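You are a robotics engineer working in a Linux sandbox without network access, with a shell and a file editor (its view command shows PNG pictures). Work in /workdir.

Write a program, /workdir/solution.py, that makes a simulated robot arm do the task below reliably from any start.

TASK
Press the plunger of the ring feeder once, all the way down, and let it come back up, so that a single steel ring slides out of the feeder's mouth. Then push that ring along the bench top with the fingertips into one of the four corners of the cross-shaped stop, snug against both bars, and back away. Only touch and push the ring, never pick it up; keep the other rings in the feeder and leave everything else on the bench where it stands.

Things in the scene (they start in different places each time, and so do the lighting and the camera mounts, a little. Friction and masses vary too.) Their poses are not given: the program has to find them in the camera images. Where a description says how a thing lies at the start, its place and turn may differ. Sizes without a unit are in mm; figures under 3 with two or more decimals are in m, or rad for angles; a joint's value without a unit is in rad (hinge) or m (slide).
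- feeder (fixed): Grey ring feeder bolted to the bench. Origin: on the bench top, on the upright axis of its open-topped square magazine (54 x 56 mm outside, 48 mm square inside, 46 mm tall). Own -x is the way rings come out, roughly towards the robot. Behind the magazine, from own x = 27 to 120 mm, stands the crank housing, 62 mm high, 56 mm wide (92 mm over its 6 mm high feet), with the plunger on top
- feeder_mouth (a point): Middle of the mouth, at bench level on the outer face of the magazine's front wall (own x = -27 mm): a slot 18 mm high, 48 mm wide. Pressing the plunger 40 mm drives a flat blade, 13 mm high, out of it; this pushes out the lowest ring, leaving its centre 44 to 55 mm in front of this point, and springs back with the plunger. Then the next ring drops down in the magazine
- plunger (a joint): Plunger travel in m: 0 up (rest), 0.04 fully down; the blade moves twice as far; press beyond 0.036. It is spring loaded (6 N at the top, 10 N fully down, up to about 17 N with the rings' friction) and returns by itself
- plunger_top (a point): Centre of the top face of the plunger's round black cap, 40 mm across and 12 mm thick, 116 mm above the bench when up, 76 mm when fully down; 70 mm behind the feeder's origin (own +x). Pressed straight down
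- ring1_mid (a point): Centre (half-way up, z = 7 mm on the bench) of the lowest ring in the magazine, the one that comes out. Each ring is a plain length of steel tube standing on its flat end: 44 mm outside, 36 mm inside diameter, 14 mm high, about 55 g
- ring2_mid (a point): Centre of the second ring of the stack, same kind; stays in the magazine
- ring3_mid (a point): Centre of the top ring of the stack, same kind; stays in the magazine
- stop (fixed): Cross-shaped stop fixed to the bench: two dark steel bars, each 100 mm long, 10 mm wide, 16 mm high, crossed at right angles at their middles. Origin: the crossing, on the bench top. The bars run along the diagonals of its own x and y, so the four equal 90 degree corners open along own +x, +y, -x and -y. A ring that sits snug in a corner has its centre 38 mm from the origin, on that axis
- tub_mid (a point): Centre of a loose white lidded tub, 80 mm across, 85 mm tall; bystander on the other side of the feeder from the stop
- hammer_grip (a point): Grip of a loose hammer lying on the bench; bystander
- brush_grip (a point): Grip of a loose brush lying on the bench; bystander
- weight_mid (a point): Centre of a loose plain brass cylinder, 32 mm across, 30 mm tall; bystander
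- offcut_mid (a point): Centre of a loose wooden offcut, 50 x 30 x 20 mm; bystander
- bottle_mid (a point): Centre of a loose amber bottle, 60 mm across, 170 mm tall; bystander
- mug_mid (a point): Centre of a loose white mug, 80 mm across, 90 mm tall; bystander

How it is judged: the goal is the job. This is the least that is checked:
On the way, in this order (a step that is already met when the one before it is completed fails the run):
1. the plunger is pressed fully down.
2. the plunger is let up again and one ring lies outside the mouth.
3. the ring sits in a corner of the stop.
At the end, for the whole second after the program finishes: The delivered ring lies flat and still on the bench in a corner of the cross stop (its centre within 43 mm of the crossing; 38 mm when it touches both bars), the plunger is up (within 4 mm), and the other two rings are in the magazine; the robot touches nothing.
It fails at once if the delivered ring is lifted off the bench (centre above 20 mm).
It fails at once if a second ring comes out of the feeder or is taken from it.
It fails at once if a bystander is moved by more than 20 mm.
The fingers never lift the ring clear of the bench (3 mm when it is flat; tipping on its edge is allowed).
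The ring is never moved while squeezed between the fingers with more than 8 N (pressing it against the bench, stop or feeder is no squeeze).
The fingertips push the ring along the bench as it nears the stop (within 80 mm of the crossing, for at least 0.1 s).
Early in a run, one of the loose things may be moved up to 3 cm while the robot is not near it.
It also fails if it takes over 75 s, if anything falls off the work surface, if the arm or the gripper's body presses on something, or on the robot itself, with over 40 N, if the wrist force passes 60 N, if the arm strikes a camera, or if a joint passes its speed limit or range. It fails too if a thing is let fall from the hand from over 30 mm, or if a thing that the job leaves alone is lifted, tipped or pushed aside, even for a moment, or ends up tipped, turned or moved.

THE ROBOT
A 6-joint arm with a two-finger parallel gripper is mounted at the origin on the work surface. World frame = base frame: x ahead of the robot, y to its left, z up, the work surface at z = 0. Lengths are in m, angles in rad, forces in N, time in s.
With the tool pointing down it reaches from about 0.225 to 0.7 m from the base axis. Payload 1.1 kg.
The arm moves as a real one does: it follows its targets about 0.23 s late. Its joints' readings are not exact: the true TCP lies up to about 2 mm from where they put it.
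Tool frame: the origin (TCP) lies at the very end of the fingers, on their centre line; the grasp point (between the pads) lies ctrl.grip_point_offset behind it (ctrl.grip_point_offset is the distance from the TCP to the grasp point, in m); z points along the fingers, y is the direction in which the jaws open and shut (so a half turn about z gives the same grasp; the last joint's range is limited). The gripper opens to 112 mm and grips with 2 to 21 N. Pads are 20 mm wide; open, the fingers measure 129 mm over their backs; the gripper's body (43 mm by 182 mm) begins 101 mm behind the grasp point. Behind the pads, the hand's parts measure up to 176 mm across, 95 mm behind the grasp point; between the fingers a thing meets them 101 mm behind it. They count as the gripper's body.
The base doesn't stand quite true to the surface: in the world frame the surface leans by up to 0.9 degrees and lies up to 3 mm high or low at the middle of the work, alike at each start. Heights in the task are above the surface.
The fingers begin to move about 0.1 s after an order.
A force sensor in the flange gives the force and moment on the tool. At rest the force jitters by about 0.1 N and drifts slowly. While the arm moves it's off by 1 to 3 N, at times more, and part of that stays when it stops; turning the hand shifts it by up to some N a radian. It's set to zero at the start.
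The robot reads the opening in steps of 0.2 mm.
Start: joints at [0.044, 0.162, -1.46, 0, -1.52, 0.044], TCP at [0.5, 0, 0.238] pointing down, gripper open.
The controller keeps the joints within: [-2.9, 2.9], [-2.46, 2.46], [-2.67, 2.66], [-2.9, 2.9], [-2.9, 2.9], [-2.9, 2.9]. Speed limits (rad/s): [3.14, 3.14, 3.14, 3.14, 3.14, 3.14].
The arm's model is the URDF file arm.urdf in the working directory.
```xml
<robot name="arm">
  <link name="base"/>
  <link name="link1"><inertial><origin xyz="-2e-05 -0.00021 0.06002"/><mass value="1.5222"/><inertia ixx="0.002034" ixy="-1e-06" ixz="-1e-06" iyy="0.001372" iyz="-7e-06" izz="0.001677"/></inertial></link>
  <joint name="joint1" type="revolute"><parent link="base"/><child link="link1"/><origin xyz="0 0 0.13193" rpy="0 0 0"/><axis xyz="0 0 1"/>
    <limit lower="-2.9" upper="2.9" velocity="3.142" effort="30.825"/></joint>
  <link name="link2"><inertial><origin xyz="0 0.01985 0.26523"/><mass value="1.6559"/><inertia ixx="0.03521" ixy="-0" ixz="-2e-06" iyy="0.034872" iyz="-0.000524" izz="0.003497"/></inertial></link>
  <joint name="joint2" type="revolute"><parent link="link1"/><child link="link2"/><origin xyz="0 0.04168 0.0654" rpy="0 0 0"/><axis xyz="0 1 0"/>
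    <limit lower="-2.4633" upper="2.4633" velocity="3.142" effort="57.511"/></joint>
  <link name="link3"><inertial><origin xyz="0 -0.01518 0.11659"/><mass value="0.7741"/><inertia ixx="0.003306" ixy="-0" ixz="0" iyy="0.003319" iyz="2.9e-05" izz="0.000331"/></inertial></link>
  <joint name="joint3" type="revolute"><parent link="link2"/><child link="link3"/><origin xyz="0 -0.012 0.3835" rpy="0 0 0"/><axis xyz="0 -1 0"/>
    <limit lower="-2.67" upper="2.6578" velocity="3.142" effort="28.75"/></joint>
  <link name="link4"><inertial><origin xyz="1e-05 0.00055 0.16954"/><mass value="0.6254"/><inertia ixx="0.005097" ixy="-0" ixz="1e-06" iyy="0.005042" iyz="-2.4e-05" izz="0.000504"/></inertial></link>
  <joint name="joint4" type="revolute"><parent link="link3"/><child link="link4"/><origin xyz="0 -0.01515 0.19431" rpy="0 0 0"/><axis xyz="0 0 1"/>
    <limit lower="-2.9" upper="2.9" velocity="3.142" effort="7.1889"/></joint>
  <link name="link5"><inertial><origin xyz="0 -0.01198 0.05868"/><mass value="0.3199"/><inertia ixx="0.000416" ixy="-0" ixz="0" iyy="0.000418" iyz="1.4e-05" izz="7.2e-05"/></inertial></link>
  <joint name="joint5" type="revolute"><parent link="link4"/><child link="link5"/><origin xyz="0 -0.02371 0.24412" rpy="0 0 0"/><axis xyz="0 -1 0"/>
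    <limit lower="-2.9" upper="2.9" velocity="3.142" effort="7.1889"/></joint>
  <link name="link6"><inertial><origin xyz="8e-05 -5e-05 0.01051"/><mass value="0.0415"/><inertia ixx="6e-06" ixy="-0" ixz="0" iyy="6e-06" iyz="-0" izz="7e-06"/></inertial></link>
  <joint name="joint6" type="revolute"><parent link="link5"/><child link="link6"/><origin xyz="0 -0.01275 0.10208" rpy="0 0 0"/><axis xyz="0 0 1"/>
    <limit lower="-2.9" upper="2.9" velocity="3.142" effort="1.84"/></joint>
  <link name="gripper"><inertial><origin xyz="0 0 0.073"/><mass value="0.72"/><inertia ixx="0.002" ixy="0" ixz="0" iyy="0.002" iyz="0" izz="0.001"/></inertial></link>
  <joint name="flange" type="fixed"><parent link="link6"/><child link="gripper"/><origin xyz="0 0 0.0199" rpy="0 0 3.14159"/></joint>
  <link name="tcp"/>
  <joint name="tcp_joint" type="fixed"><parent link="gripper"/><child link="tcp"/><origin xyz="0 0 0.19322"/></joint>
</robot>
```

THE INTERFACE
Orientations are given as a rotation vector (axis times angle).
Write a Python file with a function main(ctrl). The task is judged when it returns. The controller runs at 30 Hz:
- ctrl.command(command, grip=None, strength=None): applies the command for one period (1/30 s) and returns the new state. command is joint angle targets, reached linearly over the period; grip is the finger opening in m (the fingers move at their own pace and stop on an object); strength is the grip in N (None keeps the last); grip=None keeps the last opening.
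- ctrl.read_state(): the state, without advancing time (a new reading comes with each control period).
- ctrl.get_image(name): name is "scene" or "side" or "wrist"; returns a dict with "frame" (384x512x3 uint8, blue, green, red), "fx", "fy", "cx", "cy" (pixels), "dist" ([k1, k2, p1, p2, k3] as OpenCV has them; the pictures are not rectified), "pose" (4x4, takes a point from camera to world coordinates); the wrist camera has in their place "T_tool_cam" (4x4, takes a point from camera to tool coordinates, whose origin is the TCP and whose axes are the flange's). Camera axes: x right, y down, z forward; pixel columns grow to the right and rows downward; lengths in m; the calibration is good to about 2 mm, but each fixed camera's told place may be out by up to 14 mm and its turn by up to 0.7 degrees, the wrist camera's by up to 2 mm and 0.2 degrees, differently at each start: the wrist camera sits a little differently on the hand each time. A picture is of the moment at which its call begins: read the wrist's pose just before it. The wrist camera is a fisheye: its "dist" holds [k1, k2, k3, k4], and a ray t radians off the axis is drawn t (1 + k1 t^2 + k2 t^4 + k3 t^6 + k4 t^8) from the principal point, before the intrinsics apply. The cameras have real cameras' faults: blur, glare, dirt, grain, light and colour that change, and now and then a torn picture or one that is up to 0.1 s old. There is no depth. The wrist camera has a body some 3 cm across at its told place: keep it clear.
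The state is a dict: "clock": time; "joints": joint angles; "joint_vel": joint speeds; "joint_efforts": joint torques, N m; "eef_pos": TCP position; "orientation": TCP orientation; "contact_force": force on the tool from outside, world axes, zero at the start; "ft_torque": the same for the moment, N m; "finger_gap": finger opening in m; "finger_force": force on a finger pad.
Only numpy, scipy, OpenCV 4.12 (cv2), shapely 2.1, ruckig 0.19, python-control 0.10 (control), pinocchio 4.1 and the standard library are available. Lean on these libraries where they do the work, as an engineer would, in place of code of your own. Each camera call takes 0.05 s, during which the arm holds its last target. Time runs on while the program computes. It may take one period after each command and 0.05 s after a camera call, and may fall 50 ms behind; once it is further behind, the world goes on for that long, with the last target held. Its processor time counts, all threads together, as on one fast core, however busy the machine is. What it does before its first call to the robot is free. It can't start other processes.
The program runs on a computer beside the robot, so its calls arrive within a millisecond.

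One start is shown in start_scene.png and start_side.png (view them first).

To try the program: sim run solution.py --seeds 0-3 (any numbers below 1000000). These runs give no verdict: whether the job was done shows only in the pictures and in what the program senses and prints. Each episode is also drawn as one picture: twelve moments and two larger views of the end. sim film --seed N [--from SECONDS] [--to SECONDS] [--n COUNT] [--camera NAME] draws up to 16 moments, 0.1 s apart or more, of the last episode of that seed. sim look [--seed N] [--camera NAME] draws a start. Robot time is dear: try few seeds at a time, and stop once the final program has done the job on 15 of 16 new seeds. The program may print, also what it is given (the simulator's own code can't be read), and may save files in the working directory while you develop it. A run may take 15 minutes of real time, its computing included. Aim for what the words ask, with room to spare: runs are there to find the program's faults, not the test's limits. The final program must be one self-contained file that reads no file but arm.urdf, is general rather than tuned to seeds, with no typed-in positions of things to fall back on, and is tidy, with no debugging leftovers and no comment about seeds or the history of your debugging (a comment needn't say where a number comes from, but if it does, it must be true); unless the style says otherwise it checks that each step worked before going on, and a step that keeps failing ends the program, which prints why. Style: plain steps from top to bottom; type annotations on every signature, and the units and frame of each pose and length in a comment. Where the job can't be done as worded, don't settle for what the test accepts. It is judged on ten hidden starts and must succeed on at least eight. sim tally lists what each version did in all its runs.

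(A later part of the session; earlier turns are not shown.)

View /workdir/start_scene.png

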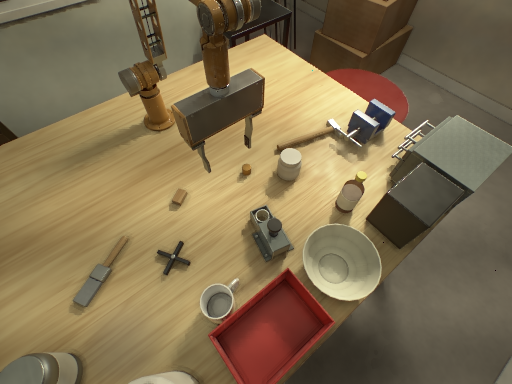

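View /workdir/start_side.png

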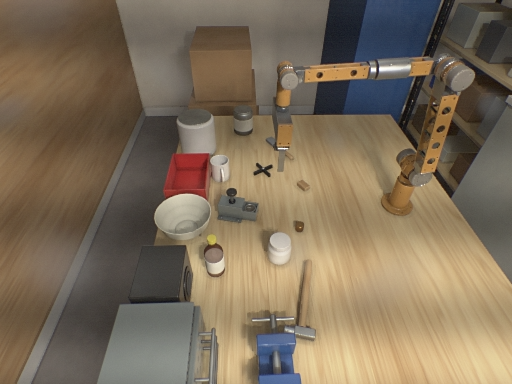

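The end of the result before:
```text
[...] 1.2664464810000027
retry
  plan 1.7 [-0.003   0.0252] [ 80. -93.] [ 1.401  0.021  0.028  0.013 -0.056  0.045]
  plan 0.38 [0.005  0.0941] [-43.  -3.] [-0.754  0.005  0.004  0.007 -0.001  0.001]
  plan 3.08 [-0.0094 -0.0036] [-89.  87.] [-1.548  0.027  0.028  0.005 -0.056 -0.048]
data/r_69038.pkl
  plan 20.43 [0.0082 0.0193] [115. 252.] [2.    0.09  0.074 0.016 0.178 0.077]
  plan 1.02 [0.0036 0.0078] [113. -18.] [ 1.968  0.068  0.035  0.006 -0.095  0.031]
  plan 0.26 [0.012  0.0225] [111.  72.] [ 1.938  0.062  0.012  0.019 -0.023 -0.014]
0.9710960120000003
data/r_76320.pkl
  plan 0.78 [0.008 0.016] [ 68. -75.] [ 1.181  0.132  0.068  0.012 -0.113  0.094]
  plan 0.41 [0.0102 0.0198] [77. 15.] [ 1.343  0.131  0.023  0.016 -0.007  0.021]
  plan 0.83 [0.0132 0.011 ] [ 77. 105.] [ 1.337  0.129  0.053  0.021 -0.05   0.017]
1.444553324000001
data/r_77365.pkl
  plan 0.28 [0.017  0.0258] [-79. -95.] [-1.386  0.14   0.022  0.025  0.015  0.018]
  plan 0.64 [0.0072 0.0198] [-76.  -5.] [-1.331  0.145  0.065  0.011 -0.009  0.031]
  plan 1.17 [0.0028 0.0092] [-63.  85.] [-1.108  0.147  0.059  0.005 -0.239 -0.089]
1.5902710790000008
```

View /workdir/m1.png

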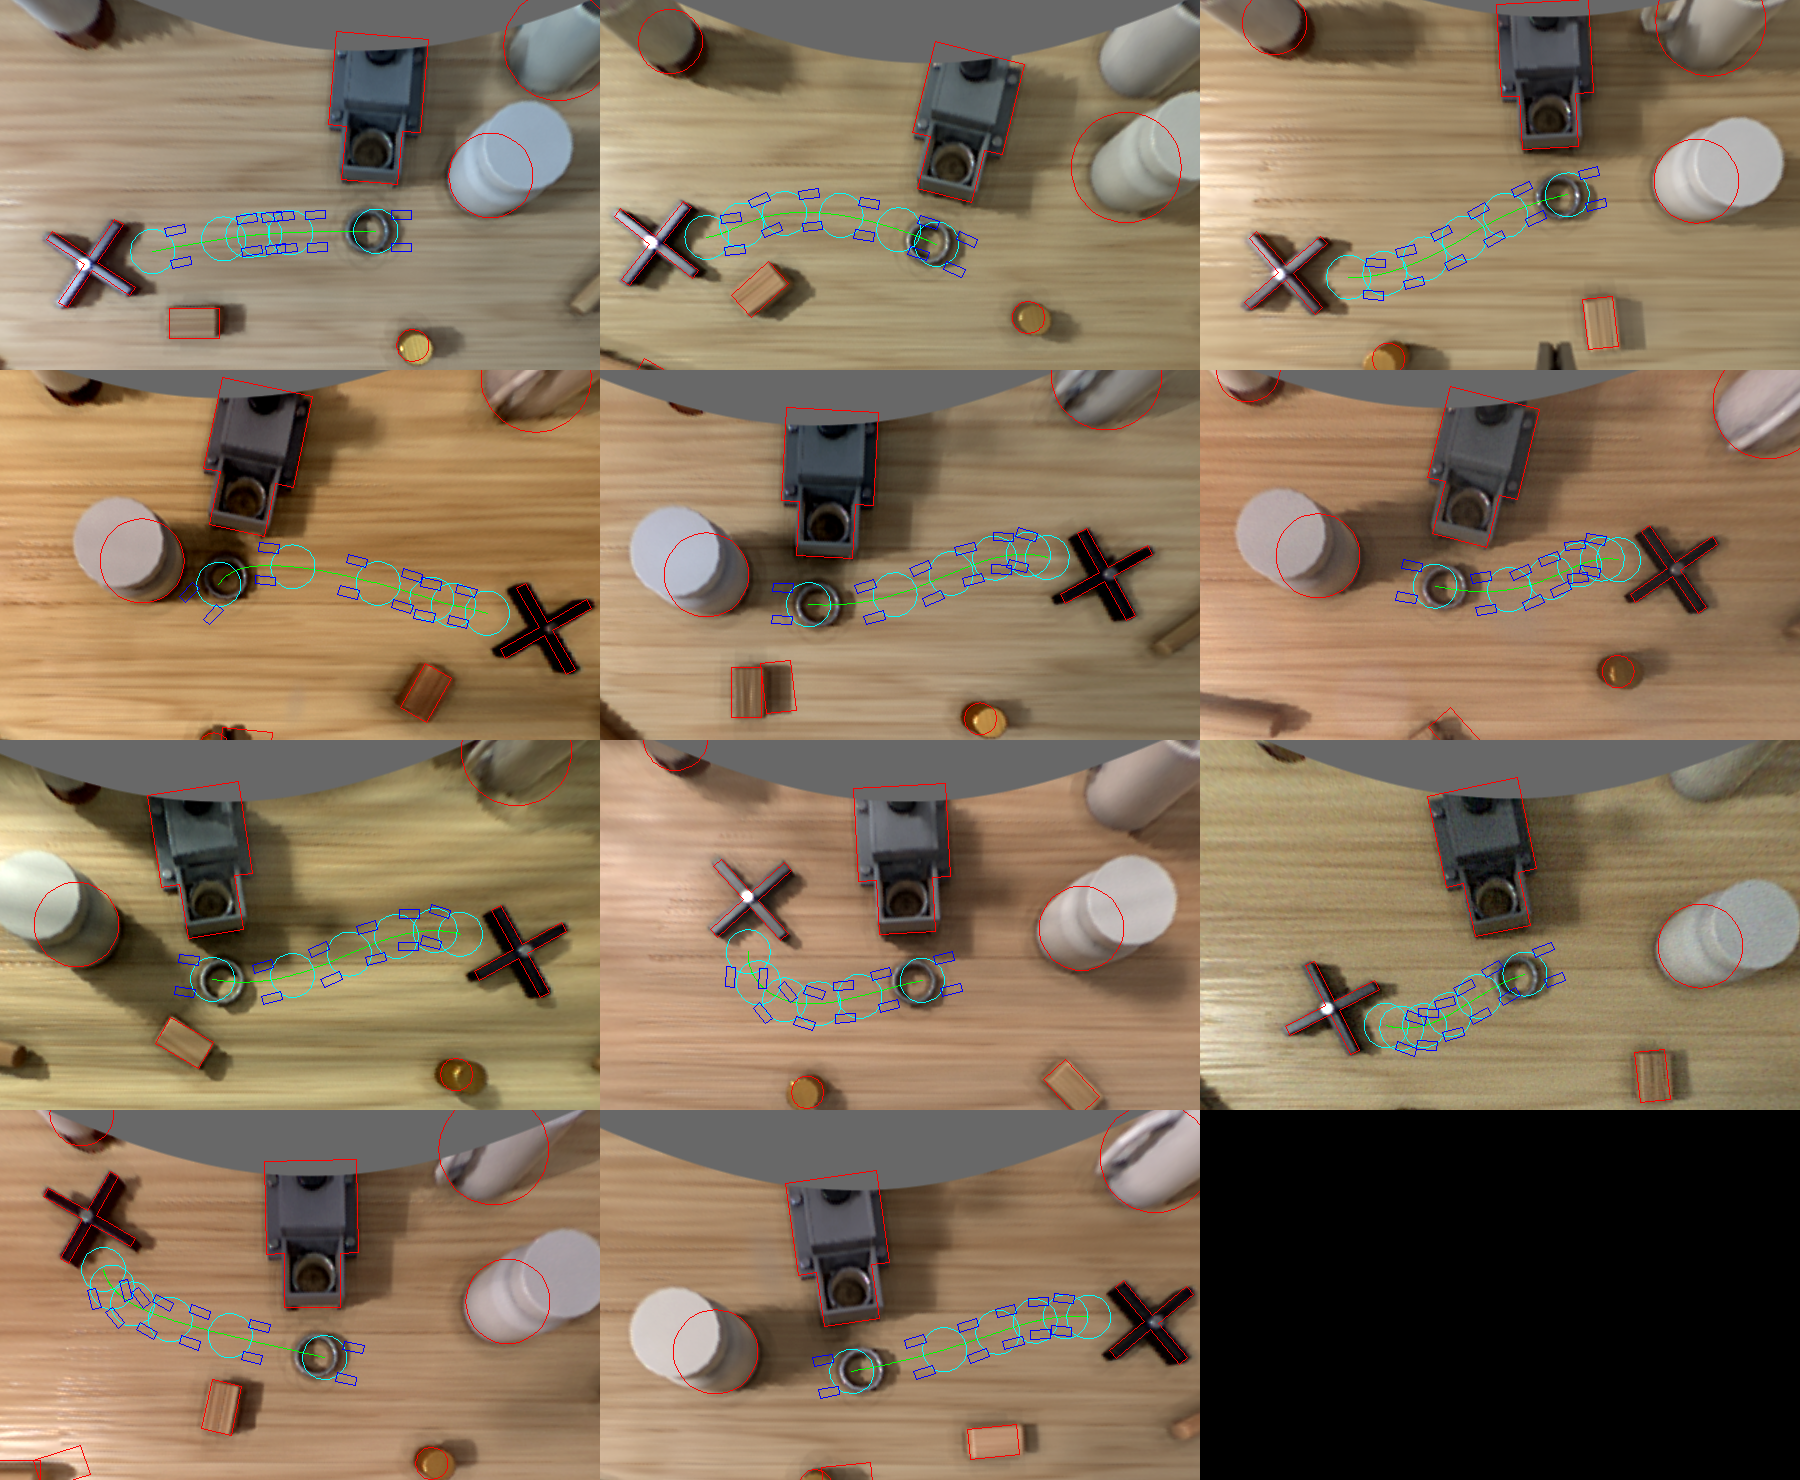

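```bash
cd /workdir; for s in 1002 1006 21; do sim run dev_solution.py --seeds $s & done > out.txt; wait; grep -v -e drawn out.txt
```

```text
seed 1006: ran (41.58 s, 1.15 s of it while the program computed)
  peaks (forces smoothed over 0.04 s; joint_speed as a share of its limit): {'wrist_N': 26.12, 'joint_speed': 0.54}
  printed:
      plan 0.64 [0.0096 0.023 ] [ 96. -82.] [ 1.674  0.078  0.076  0.015 -0.116  0.073]
      plan 0.31 [0.0094 0.024 ] [92.  8.] [ 1.606  0.079  0.023  0.014 -0.006 -0.003]
      plan 8.0 [-0.0108 -0.0272] [137.  98.] [ 2.394  0.052  0.03   0.011 -0.153  0.076]
      seat offset 0.0007038936858108293 0.0014158155526323318 33.7167
      snug True 0.03837060112819721 38.5
    Done: the ring lies in a corner, 38.4 mm from the crossing.
    dump 29149 max finger force after 20 s 2.616014064808496
1 run
seed 1002: ran (43.47 s, 0.97 s of it while the program computed)
  peaks (forces smoothed over 0.04 s; joint_speed as a share of its limit): {'wrist_N': 25.44, 'joint_speed': 0.54}
  printed:
      plan 0.7 [0.0156 0.0252] [103. -93.] [ 1.804  0.091  0.09   0.023 -0.153  0.115]
      plan 0.39 [0.0096 0.0252] [104.  -3.] [ 1.807  0.084  0.046  0.014 -0.019 -0.017]
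      plan 1.3 [ 0.0032 -0.0026] [89. 87.] [ 1.551  0.025  0.029  0.005 -0.058  0.039]
      seat offset -0.00260124574937238 0.0018664191789017862 35.1333
      snug True 0.038029446042997135 40.3833
    Done: the ring lies in a corner, 38.0 mm from the crossing.
    dump 6606 max finger force after 20 s 2.53200108783858
1 run
seed 21: ran (45.93 s, 1.23 s of it while the program computed)
  peaks (forces smoothed over 0.04 s; joint_speed as a share of its limit): {'wrist_N': 26.42, 'joint_speed': 0.55}
  printed:
      plan 0.82 [0.002  0.0028] [ -43. -105.] [-0.747  0.066  0.1    0.021 -0.073 -0.197]
      plan 1.36 [ 0.0138 -0.0022] [-102.  -15.] [-1.784  0.084  0.017  0.021 -0.325 -0.045]
      plan 1.83 [ 0.004  -0.0026] [-104.   75.] [-1.814  0.121  0.16   0.007 -0.324  0.173]
      seat offset -0.0008365163037378087 -0.0007417819582470554 37.5667
      snug True 0.03861399105392863 42.8167
    Done: the ring lies in a corner, 38.6 mm from the crossing.
    dump 45765 max finger force after 20 s 2.5938819233488175
1 run
```

```bash
cd /workdir; python - <<'E'
import pickle,numpy as np
G=np.array(pickle.load(open('data/q_45765.pkl','rb'))[2])
m=(G[:,0]>26)&(G[:,0]<37)
print('descent max finger force',G[m&(G[:,7]>0.0)&(G[:,0]<30.5),-1].max(),' push',G[m&(G[:,0]>31.6),-1].max())
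E
grep -c DEV solution.py; awk 'length>120' solution.py; sim run solution.py --seeds 2000-2007 | grep -v drawn
```

```text
descent max finger force 0.0  push 0.1458937267307192
0
seed 2000: ran (43.13 s, 1.03 s of it while the program computed)
  peaks (forces smoothed over 0.04 s; joint_speed as a share of its limit): {'wrist_N': 25.55, 'joint_speed': 0.54}
  printed:
    Done: the ring lies in a corner, 39.0 mm from the crossing.
seed 2001: ran (46.34 s, 0.81 s of it while the program computed)
  peaks (forces smoothed over 0.04 s; joint_speed as a share of its limit): {'wrist_N': 25.16, 'joint_speed': 0.54}
  printed:
    Done: the ring lies in a corner, 38.7 mm from the crossing.
seed 2002: ran (41.97 s, 1.13 s of it while the program computed)
  peaks (forces smoothed over 0.04 s; joint_speed as a share of its limit): {'wrist_N': 26.41, 'joint_speed': 0.55}
  printed:
    Done: the ring lies in a corner, 38.6 mm from the crossing.
seed 2003: ran (42.15 s, 1.22 s of it while the program computed)
  peaks (forces smoothed over 0.04 s; joint_speed as a share of its limit): {'wrist_N': 25.39, 'joint_speed': 0.54}
  printed:
    Done: the ring lies in a corner, 37.8 mm from the crossing.
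seed 2004: ran (41.58 s, 1.05 s of it while the program computed)
  peaks (forces smoothed over 0.04 s; joint_speed as a share of its limit): {'wrist_N': 26.49, 'joint_speed': 0.53}
  printed:
    Done: the ring lies in a corner, 37.6 mm from the crossing.
seed 2005: ran (41.63 s, 0.99 s of it while the program computed)
  peaks (forces smoothed over 0.04 s; joint_speed as a share of its limit): {'wrist_N': 26.39, 'joint_speed': 0.55}
  printed:
    Done: the ring lies in a corner, 39.0 mm from the crossing.
seed 2006: ran (48.98 s, 0.96 s of it while the program computed)
  peaks (forces smoothed over 0.04 s; joint_speed as a share of its limit): {'wrist_N': 26.45, 'joint_speed': 0.54}
  printed:
    Done: the ring lies in a corner, 39.1 mm from the crossing.
seed 2007: ran (43.34 s, 1.14 s of it while the program computed)
  peaks (forces smoothed over 0.04 s; joint_speed as a share of its limit): {'wrist_N': 25.88, 'joint_speed': 0.54}
  printed:
    Done: the ring lies in a corner, 39.0 mm from the crossing.
8 run
```

```bash
cd /workdir; sim run solution.py --seeds 2008-2015 | grep -v drawn; python - <<'E'
import cv2,glob,numpy as np
ims=[]
for s in range(2000,2016):
    a=cv2.imread(sorted(glob.glob(f'pics/film_*_{s}.png'))[-1])[675:1000,75:525].copy(); cv2.putText(a,str(s),(5,20),0,.6,(0,255,0),2); ims.append(a)
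cv2.imwrite('m1.png',np.vstack([np.hstack(ims[i:i+4]) for i in range(0,16,4)]))
E
sim film --seed 2006 --from 16 --to 48.9 --n 2 --camera side
```

View /workdir/m1.png

```text
seed 2008: ran (40.48 s, 0.84 s of it while the program computed)
  peaks (forces smoothed over 0.04 s; joint_speed as a share of its limit): {'wrist_N': 25.76, 'joint_speed': 0.54}
  printed:
    Done: the ring lies in a corner, 38.0 mm from the crossing.
seed 2009: ran (45.65 s, 1.12 s of it while the program computed)
  peaks (forces smoothed over 0.04 s; joint_speed as a share of its limit): {'wrist_N': 26.29, 'joint_speed': 0.53}
  printed:
    Done: the ring lies in a corner, 38.0 mm from the crossing.
seed 2010: ran (41.97 s, 1.07 s of it while the program computed)
  peaks (forces smoothed over 0.04 s; joint_speed as a share of its limit): {'wrist_N': 25.71, 'joint_speed': 0.54}
  printed:
    Done: the ring lies in a corner, 38.9 mm from the crossing.
seed 2011: ran (42.5 s, 1.07 s of it while the program computed)
  peaks (forces smoothed over 0.04 s; joint_speed as a share of its limit): {'wrist_N': 25.26, 'joint_speed': 0.52}
  printed:
    Done: the ring lies in a corner, 37.9 mm from the crossing.
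seed 2012: ran (40.75 s, 1.08 s of it while the program computed)
  peaks (forces smoothed over 0.04 s; joint_speed as a share of its limit): {'wrist_N': 24.94, 'joint_speed': 0.54}
  printed:
    Done: the ring lies in a corner, 38.6 mm from the crossing.
seed 2013: ran (42.63 s, 1.02 s of it while the program computed)
  peaks (forces smoothed over 0.04 s; joint_speed as a share of its limit): {'wrist_N': 25.21, 'joint_speed': 0.54}
  printed:
    Done: the ring lies in a corner, 38.2 mm from the crossing.
seed 2014: ran (43.32 s, 1.08 s of it while the program computed)
  peaks (forces smoothed over 0.04 s; joint_speed as a share of its limit): {'wrist_N': 26.33, 'joint_speed': 0.55}
  printed:
    Done: the ring lies in a corner, 38.5 mm from the crossing.
seed 2015: ran (43.5 s, 1.07 s of it while the program computed)
  peaks (forces smoothed over 0.04 s; joint_speed as a share of its limit): {'wrist_N': 26.92, 'joint_speed': 0.54}
  printed:
    Done: the ring lies in a corner, 37.6 mm from the crossing.
8 run
picture: /workdir/pics/part_1_2006.png
```

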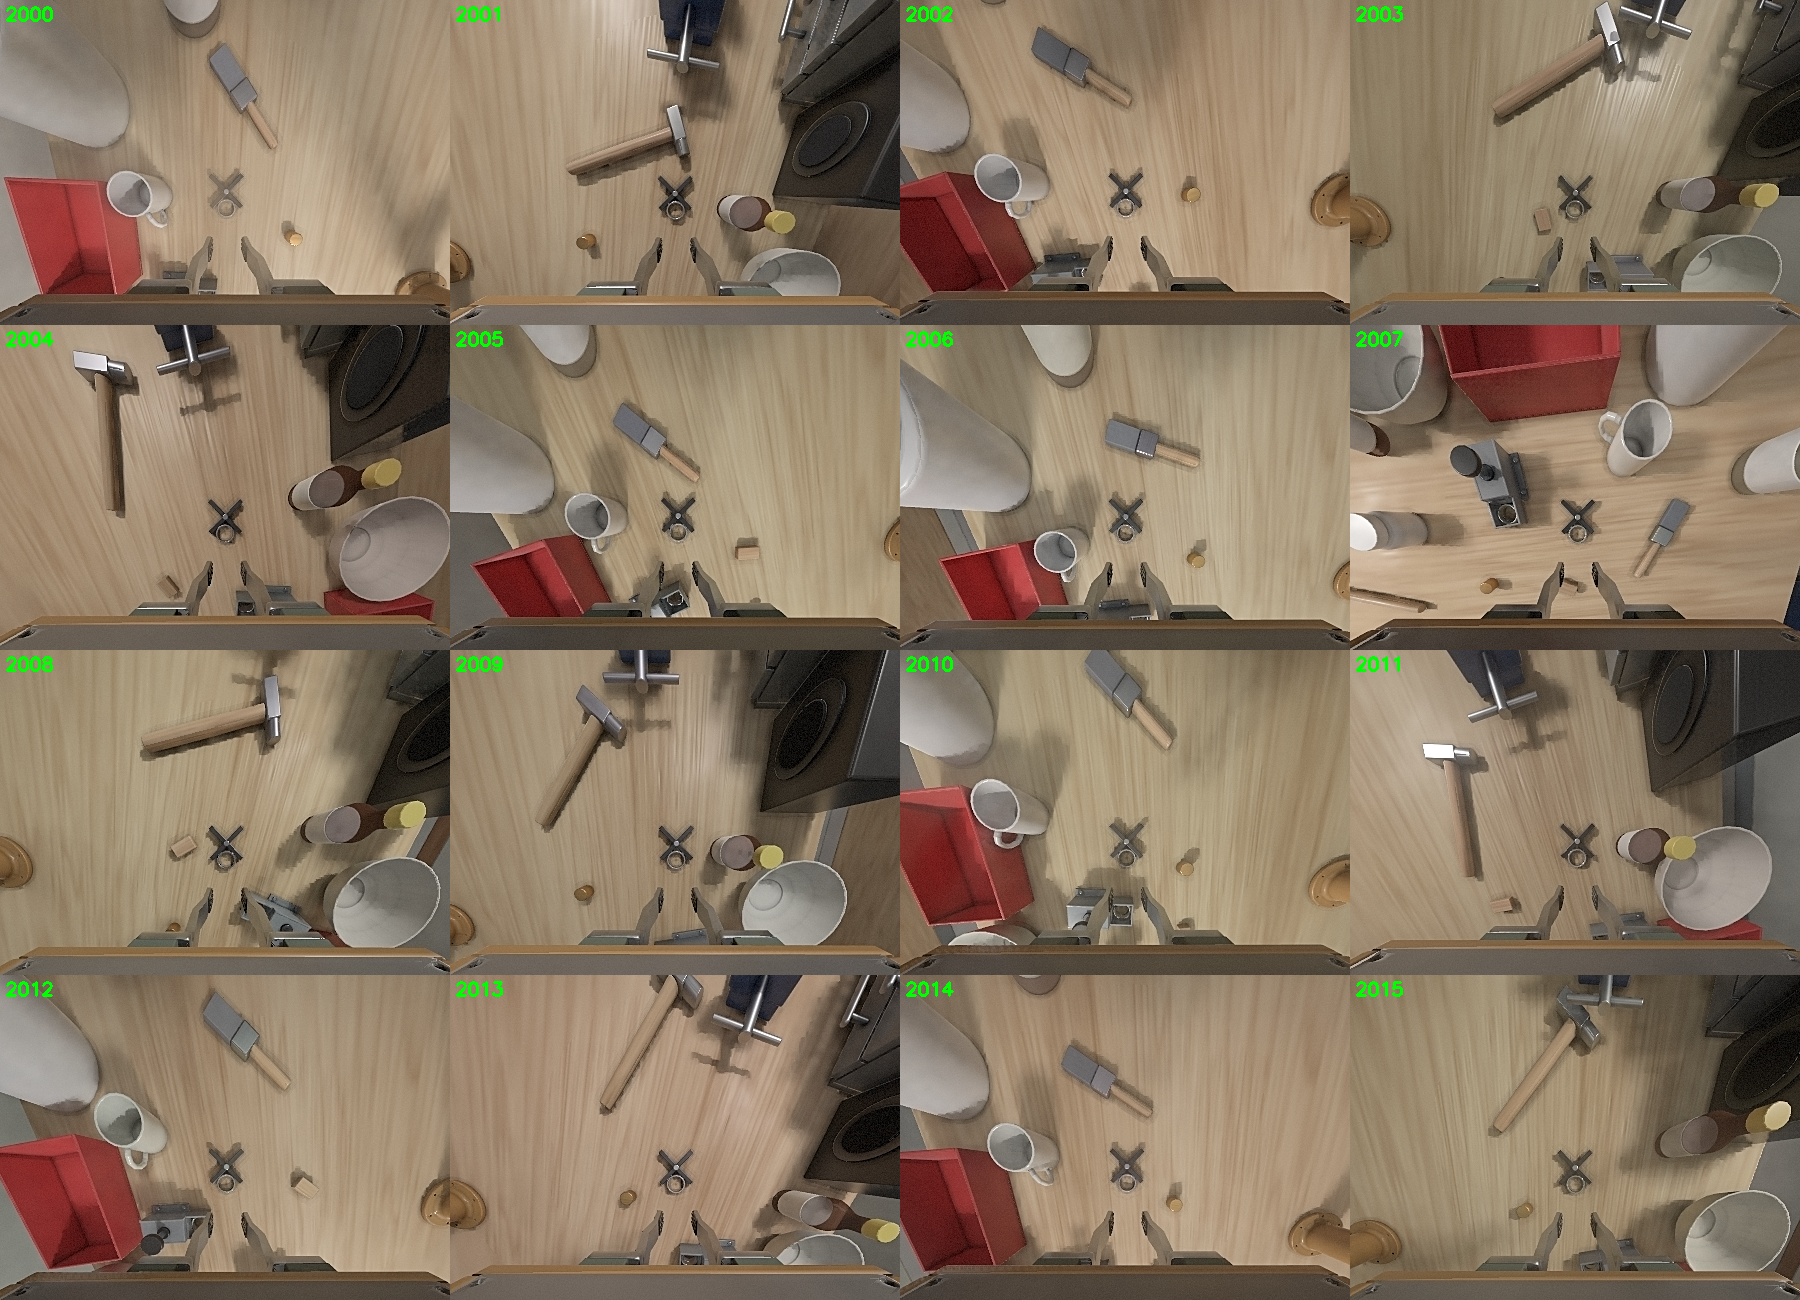

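```bash
cd /workdir; python -c "
import cv2;print(cv2.imread('pics/part_1_2006.png').shape)"; mkdir -p ba; for s in $(seq 2000 2015); do f=$(sim film --seed $s --from 9 --to 75 --n 2 --camera side | sed 's/picture: //'); cp $f ba/$s.png; done; python - <<'E'
import cv2,numpy as np
ims=[]
for s in range(2000,2016):
    a=cv2.imread(f'ba/{s}.png'); h=a.shape[0]; w=h*4//3
    g=[cv2.cvtColor(a[:,i*w:(i+1)*w],cv2.COLOR_BGR2GRAY) for i in (0,1)]
    o=np.dstack([g[1],g[1],g[0]])[int(h*.28):int(h*.88),int(w*.25):int(w*.75)]
    o=cv2.resize(o,(450,405),interpolation=cv2.INTER_CUBIC); cv2.putText(o,str(s),(5,20),0,.6,(0,255,0),2); ims.append(o)
cv2.imwrite('m1.png',np.vstack([np.hstack(ims[i:i+4]) for i in range(0,16,4)]))
E
```

View /workdir/m1.png

```text
(450, 1200, 3)
```

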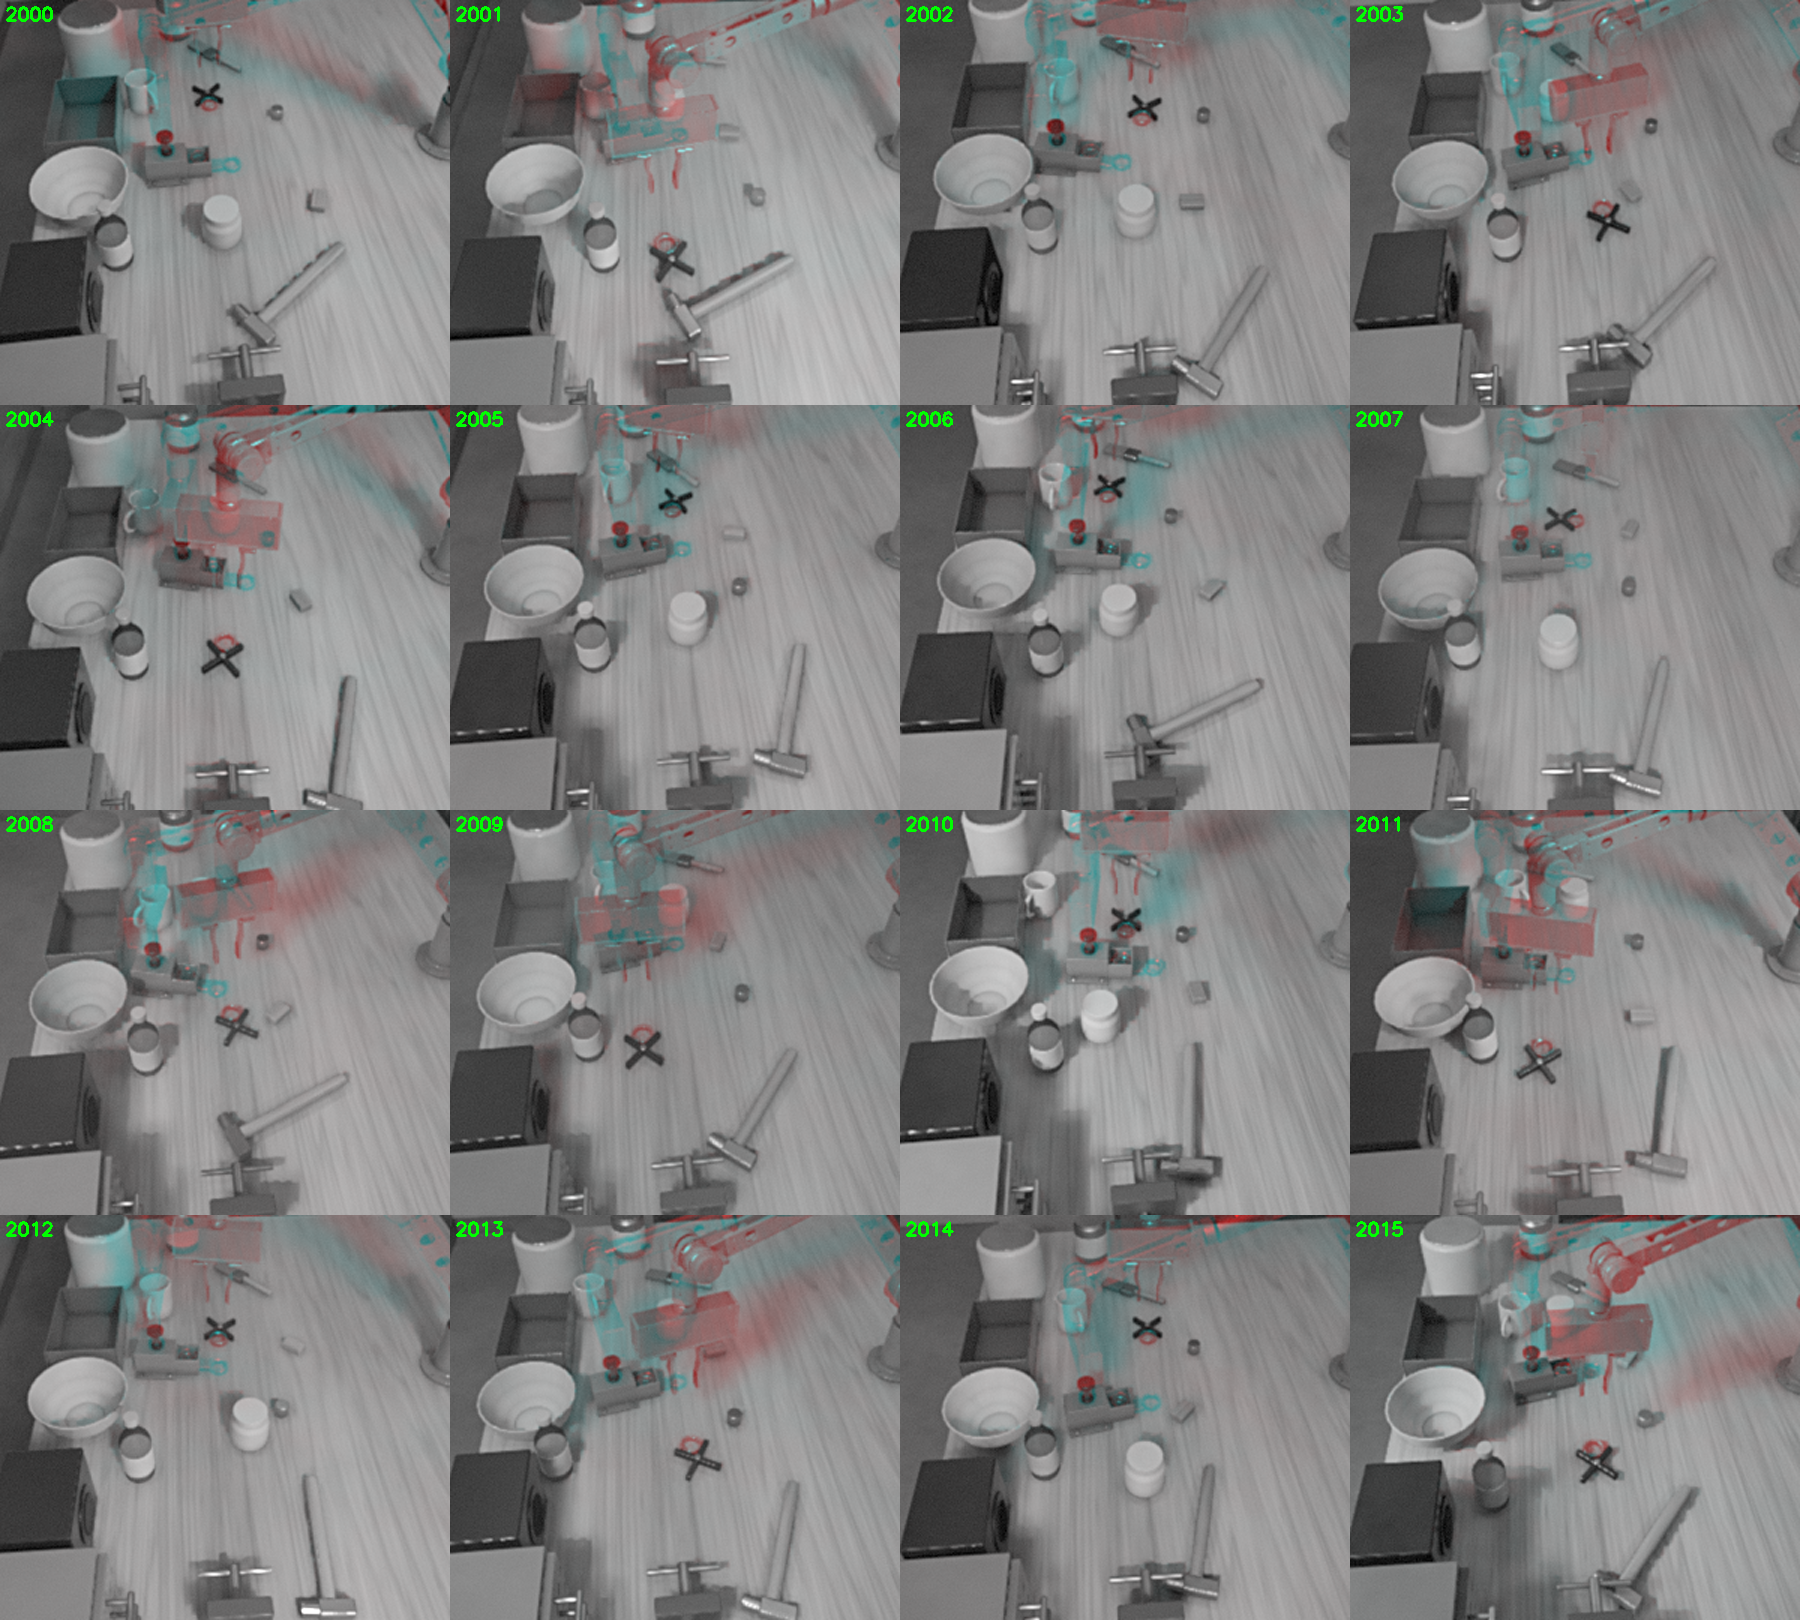

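```bash
cd /workdir; grep -n -i -e gate -e seed -e pickle -e 'print(' -e 'open(' solution.py; wc -l solution.py; sed -n 1,50p solution.py; sim tally | tail -20; rm -rf ba looks data t?.py p2.py probe.py dev.py dev_solution.py m1.png m2.png out.txt __pycache__; ls
```

```text
365:                                            tol=0.002, vectorized=True, updating="deferred", polish=False, seed=0)
632:            print(f"Trying the push again: {failure}")
636:    print(f"Done: the ring lies in a corner, {1000 * distance:.1f} mm from the crossing.")
644:        print(f"Stopped: {failure}")
644 solution.py
"""Press one ring out of the feeder and push it into a corner of the cross stop.

Things are found in wrist pictures by fitting their known outlines. The ring is pushed from behind,
in the notch between the two slightly parted fingertips, along a curve that keeps clear of the rest.

Units are m, rad, N and s. Positions are in the world (base) frame unless a comment says otherwise.
A flat pose is (x, y, yaw). A hand pose is (x, y, z, yaw) of the TCP with the fingers pointing
down; its yaw is the direction of the hand's camera side, which is also the way it pushes.
"""
from dataclasses import dataclass
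from typing import Any

import cv2
import numpy as np
import pinocchio as pin
import ruckig
import shapely
from scipy.optimize import differential_evolution
from scipy.spatial.transform import Rotation

cv2.setNumThreads(1)

PERIOD = 1 / 30  # s
ARM_LAG = 0.23  # s
FORCE_SHIFT = 8.0  # N/rad, allowance for the shift of the force reading as the hand turns
DOWN = np.array([0.0, 0.0, -1.0])

# The things: m, in their own frames, heights above the bench.
RING_RADIUS = 0.022
CAP_X, CAP_RADIUS, CAP_HEIGHT = 0.070, 0.020, 0.116
FULL_PRESS = 0.038  # least plunger travel that counts as all the way down
DELIVERY_X = -0.077  # about where the feeder leaves a ring's centre
SNUG = 0.038  # from the crossing to the centre of a ring that touches both bars

# The hand: m.
CAMERA_AHEAD = 0.066  # from the TCP to the wrist camera, along the hand's yaw
PUSH_GAP = 0.028  # finger opening for pushing
RELEASE_GAP = 0.038  # finger opening for letting go
SEAT = 0.026  # from the TCP to the centre of a ring in the notch
RUN_UP = 0.009  # the fingers come down this far short of the ring
PUSH_HEIGHT = 0.005  # TCP above the bench while pushing
TRAVEL_Z = 0.15  # world height of the TCP for moving about and looking

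GOOD_FIT = 0.45  # least outline score for the feeder, the stop and the ring


class StepFailed(Exception):
    """A step did not work; the message says why."""


version 1, probe.py: 3 runs, on seeds 1-3; peak wrist force 1 N, highest fall 0 mm, largest shift of a thing to be left alone 0 mm
version 2, p2.py: 3 runs, on seeds 28-29,33; peak wrist force 16 N, highest fall 2 mm, largest shift of a thing to be left alone 0 mm
version 3, solution.py: 2 runs, on seeds 11,21; peak wrist force 26 N, highest fall 1 mm, largest shift of a thing to be left alone 0 mm
version 4, solution.py: 1 runs, on seeds 21; peak wrist force 26 N, highest fall 2 mm, largest shift of a thing to be left alone 0 mm
version 5, solution.py: 3 runs, on seeds 21,47-48; peak wrist force 26 N, highest fall 2 mm, largest shift of a thing to be left alone 0 mm
version 6, solution.py: 6 runs, on seeds 7-8,28-29,38,46; peak wrist force 27 N, highest fall 2 mm, largest shift of a thing to be left alone 0 mm
version 7, dev_solution.py: 2 runs, on seeds 29,1002; peak wrist force 26 N, highest fall 2 mm, largest shift of a thing to be left alone 0 mm
version 8, solution.py: 8 runs, on seeds 1000-1007; peak wrist force 27 N, highest fall 2 mm, largest shift of a thing to be left alone 0 mm
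version 9, dev_solution.py: 3 runs, on seeds 21,1002,1006; peak wrist force 26 N, highest fall 1 mm, largest shift of a thing to be left alone 0 mm
version 10, solution.py as it stands: 16 runs, on seeds 2000-2015; peak wrist force 27 N, highest fall 2 mm, largest shift of a thing to be left alone 0 mm
arm.urdf
pics
solution.py
start_scene.png
start_side.png
```

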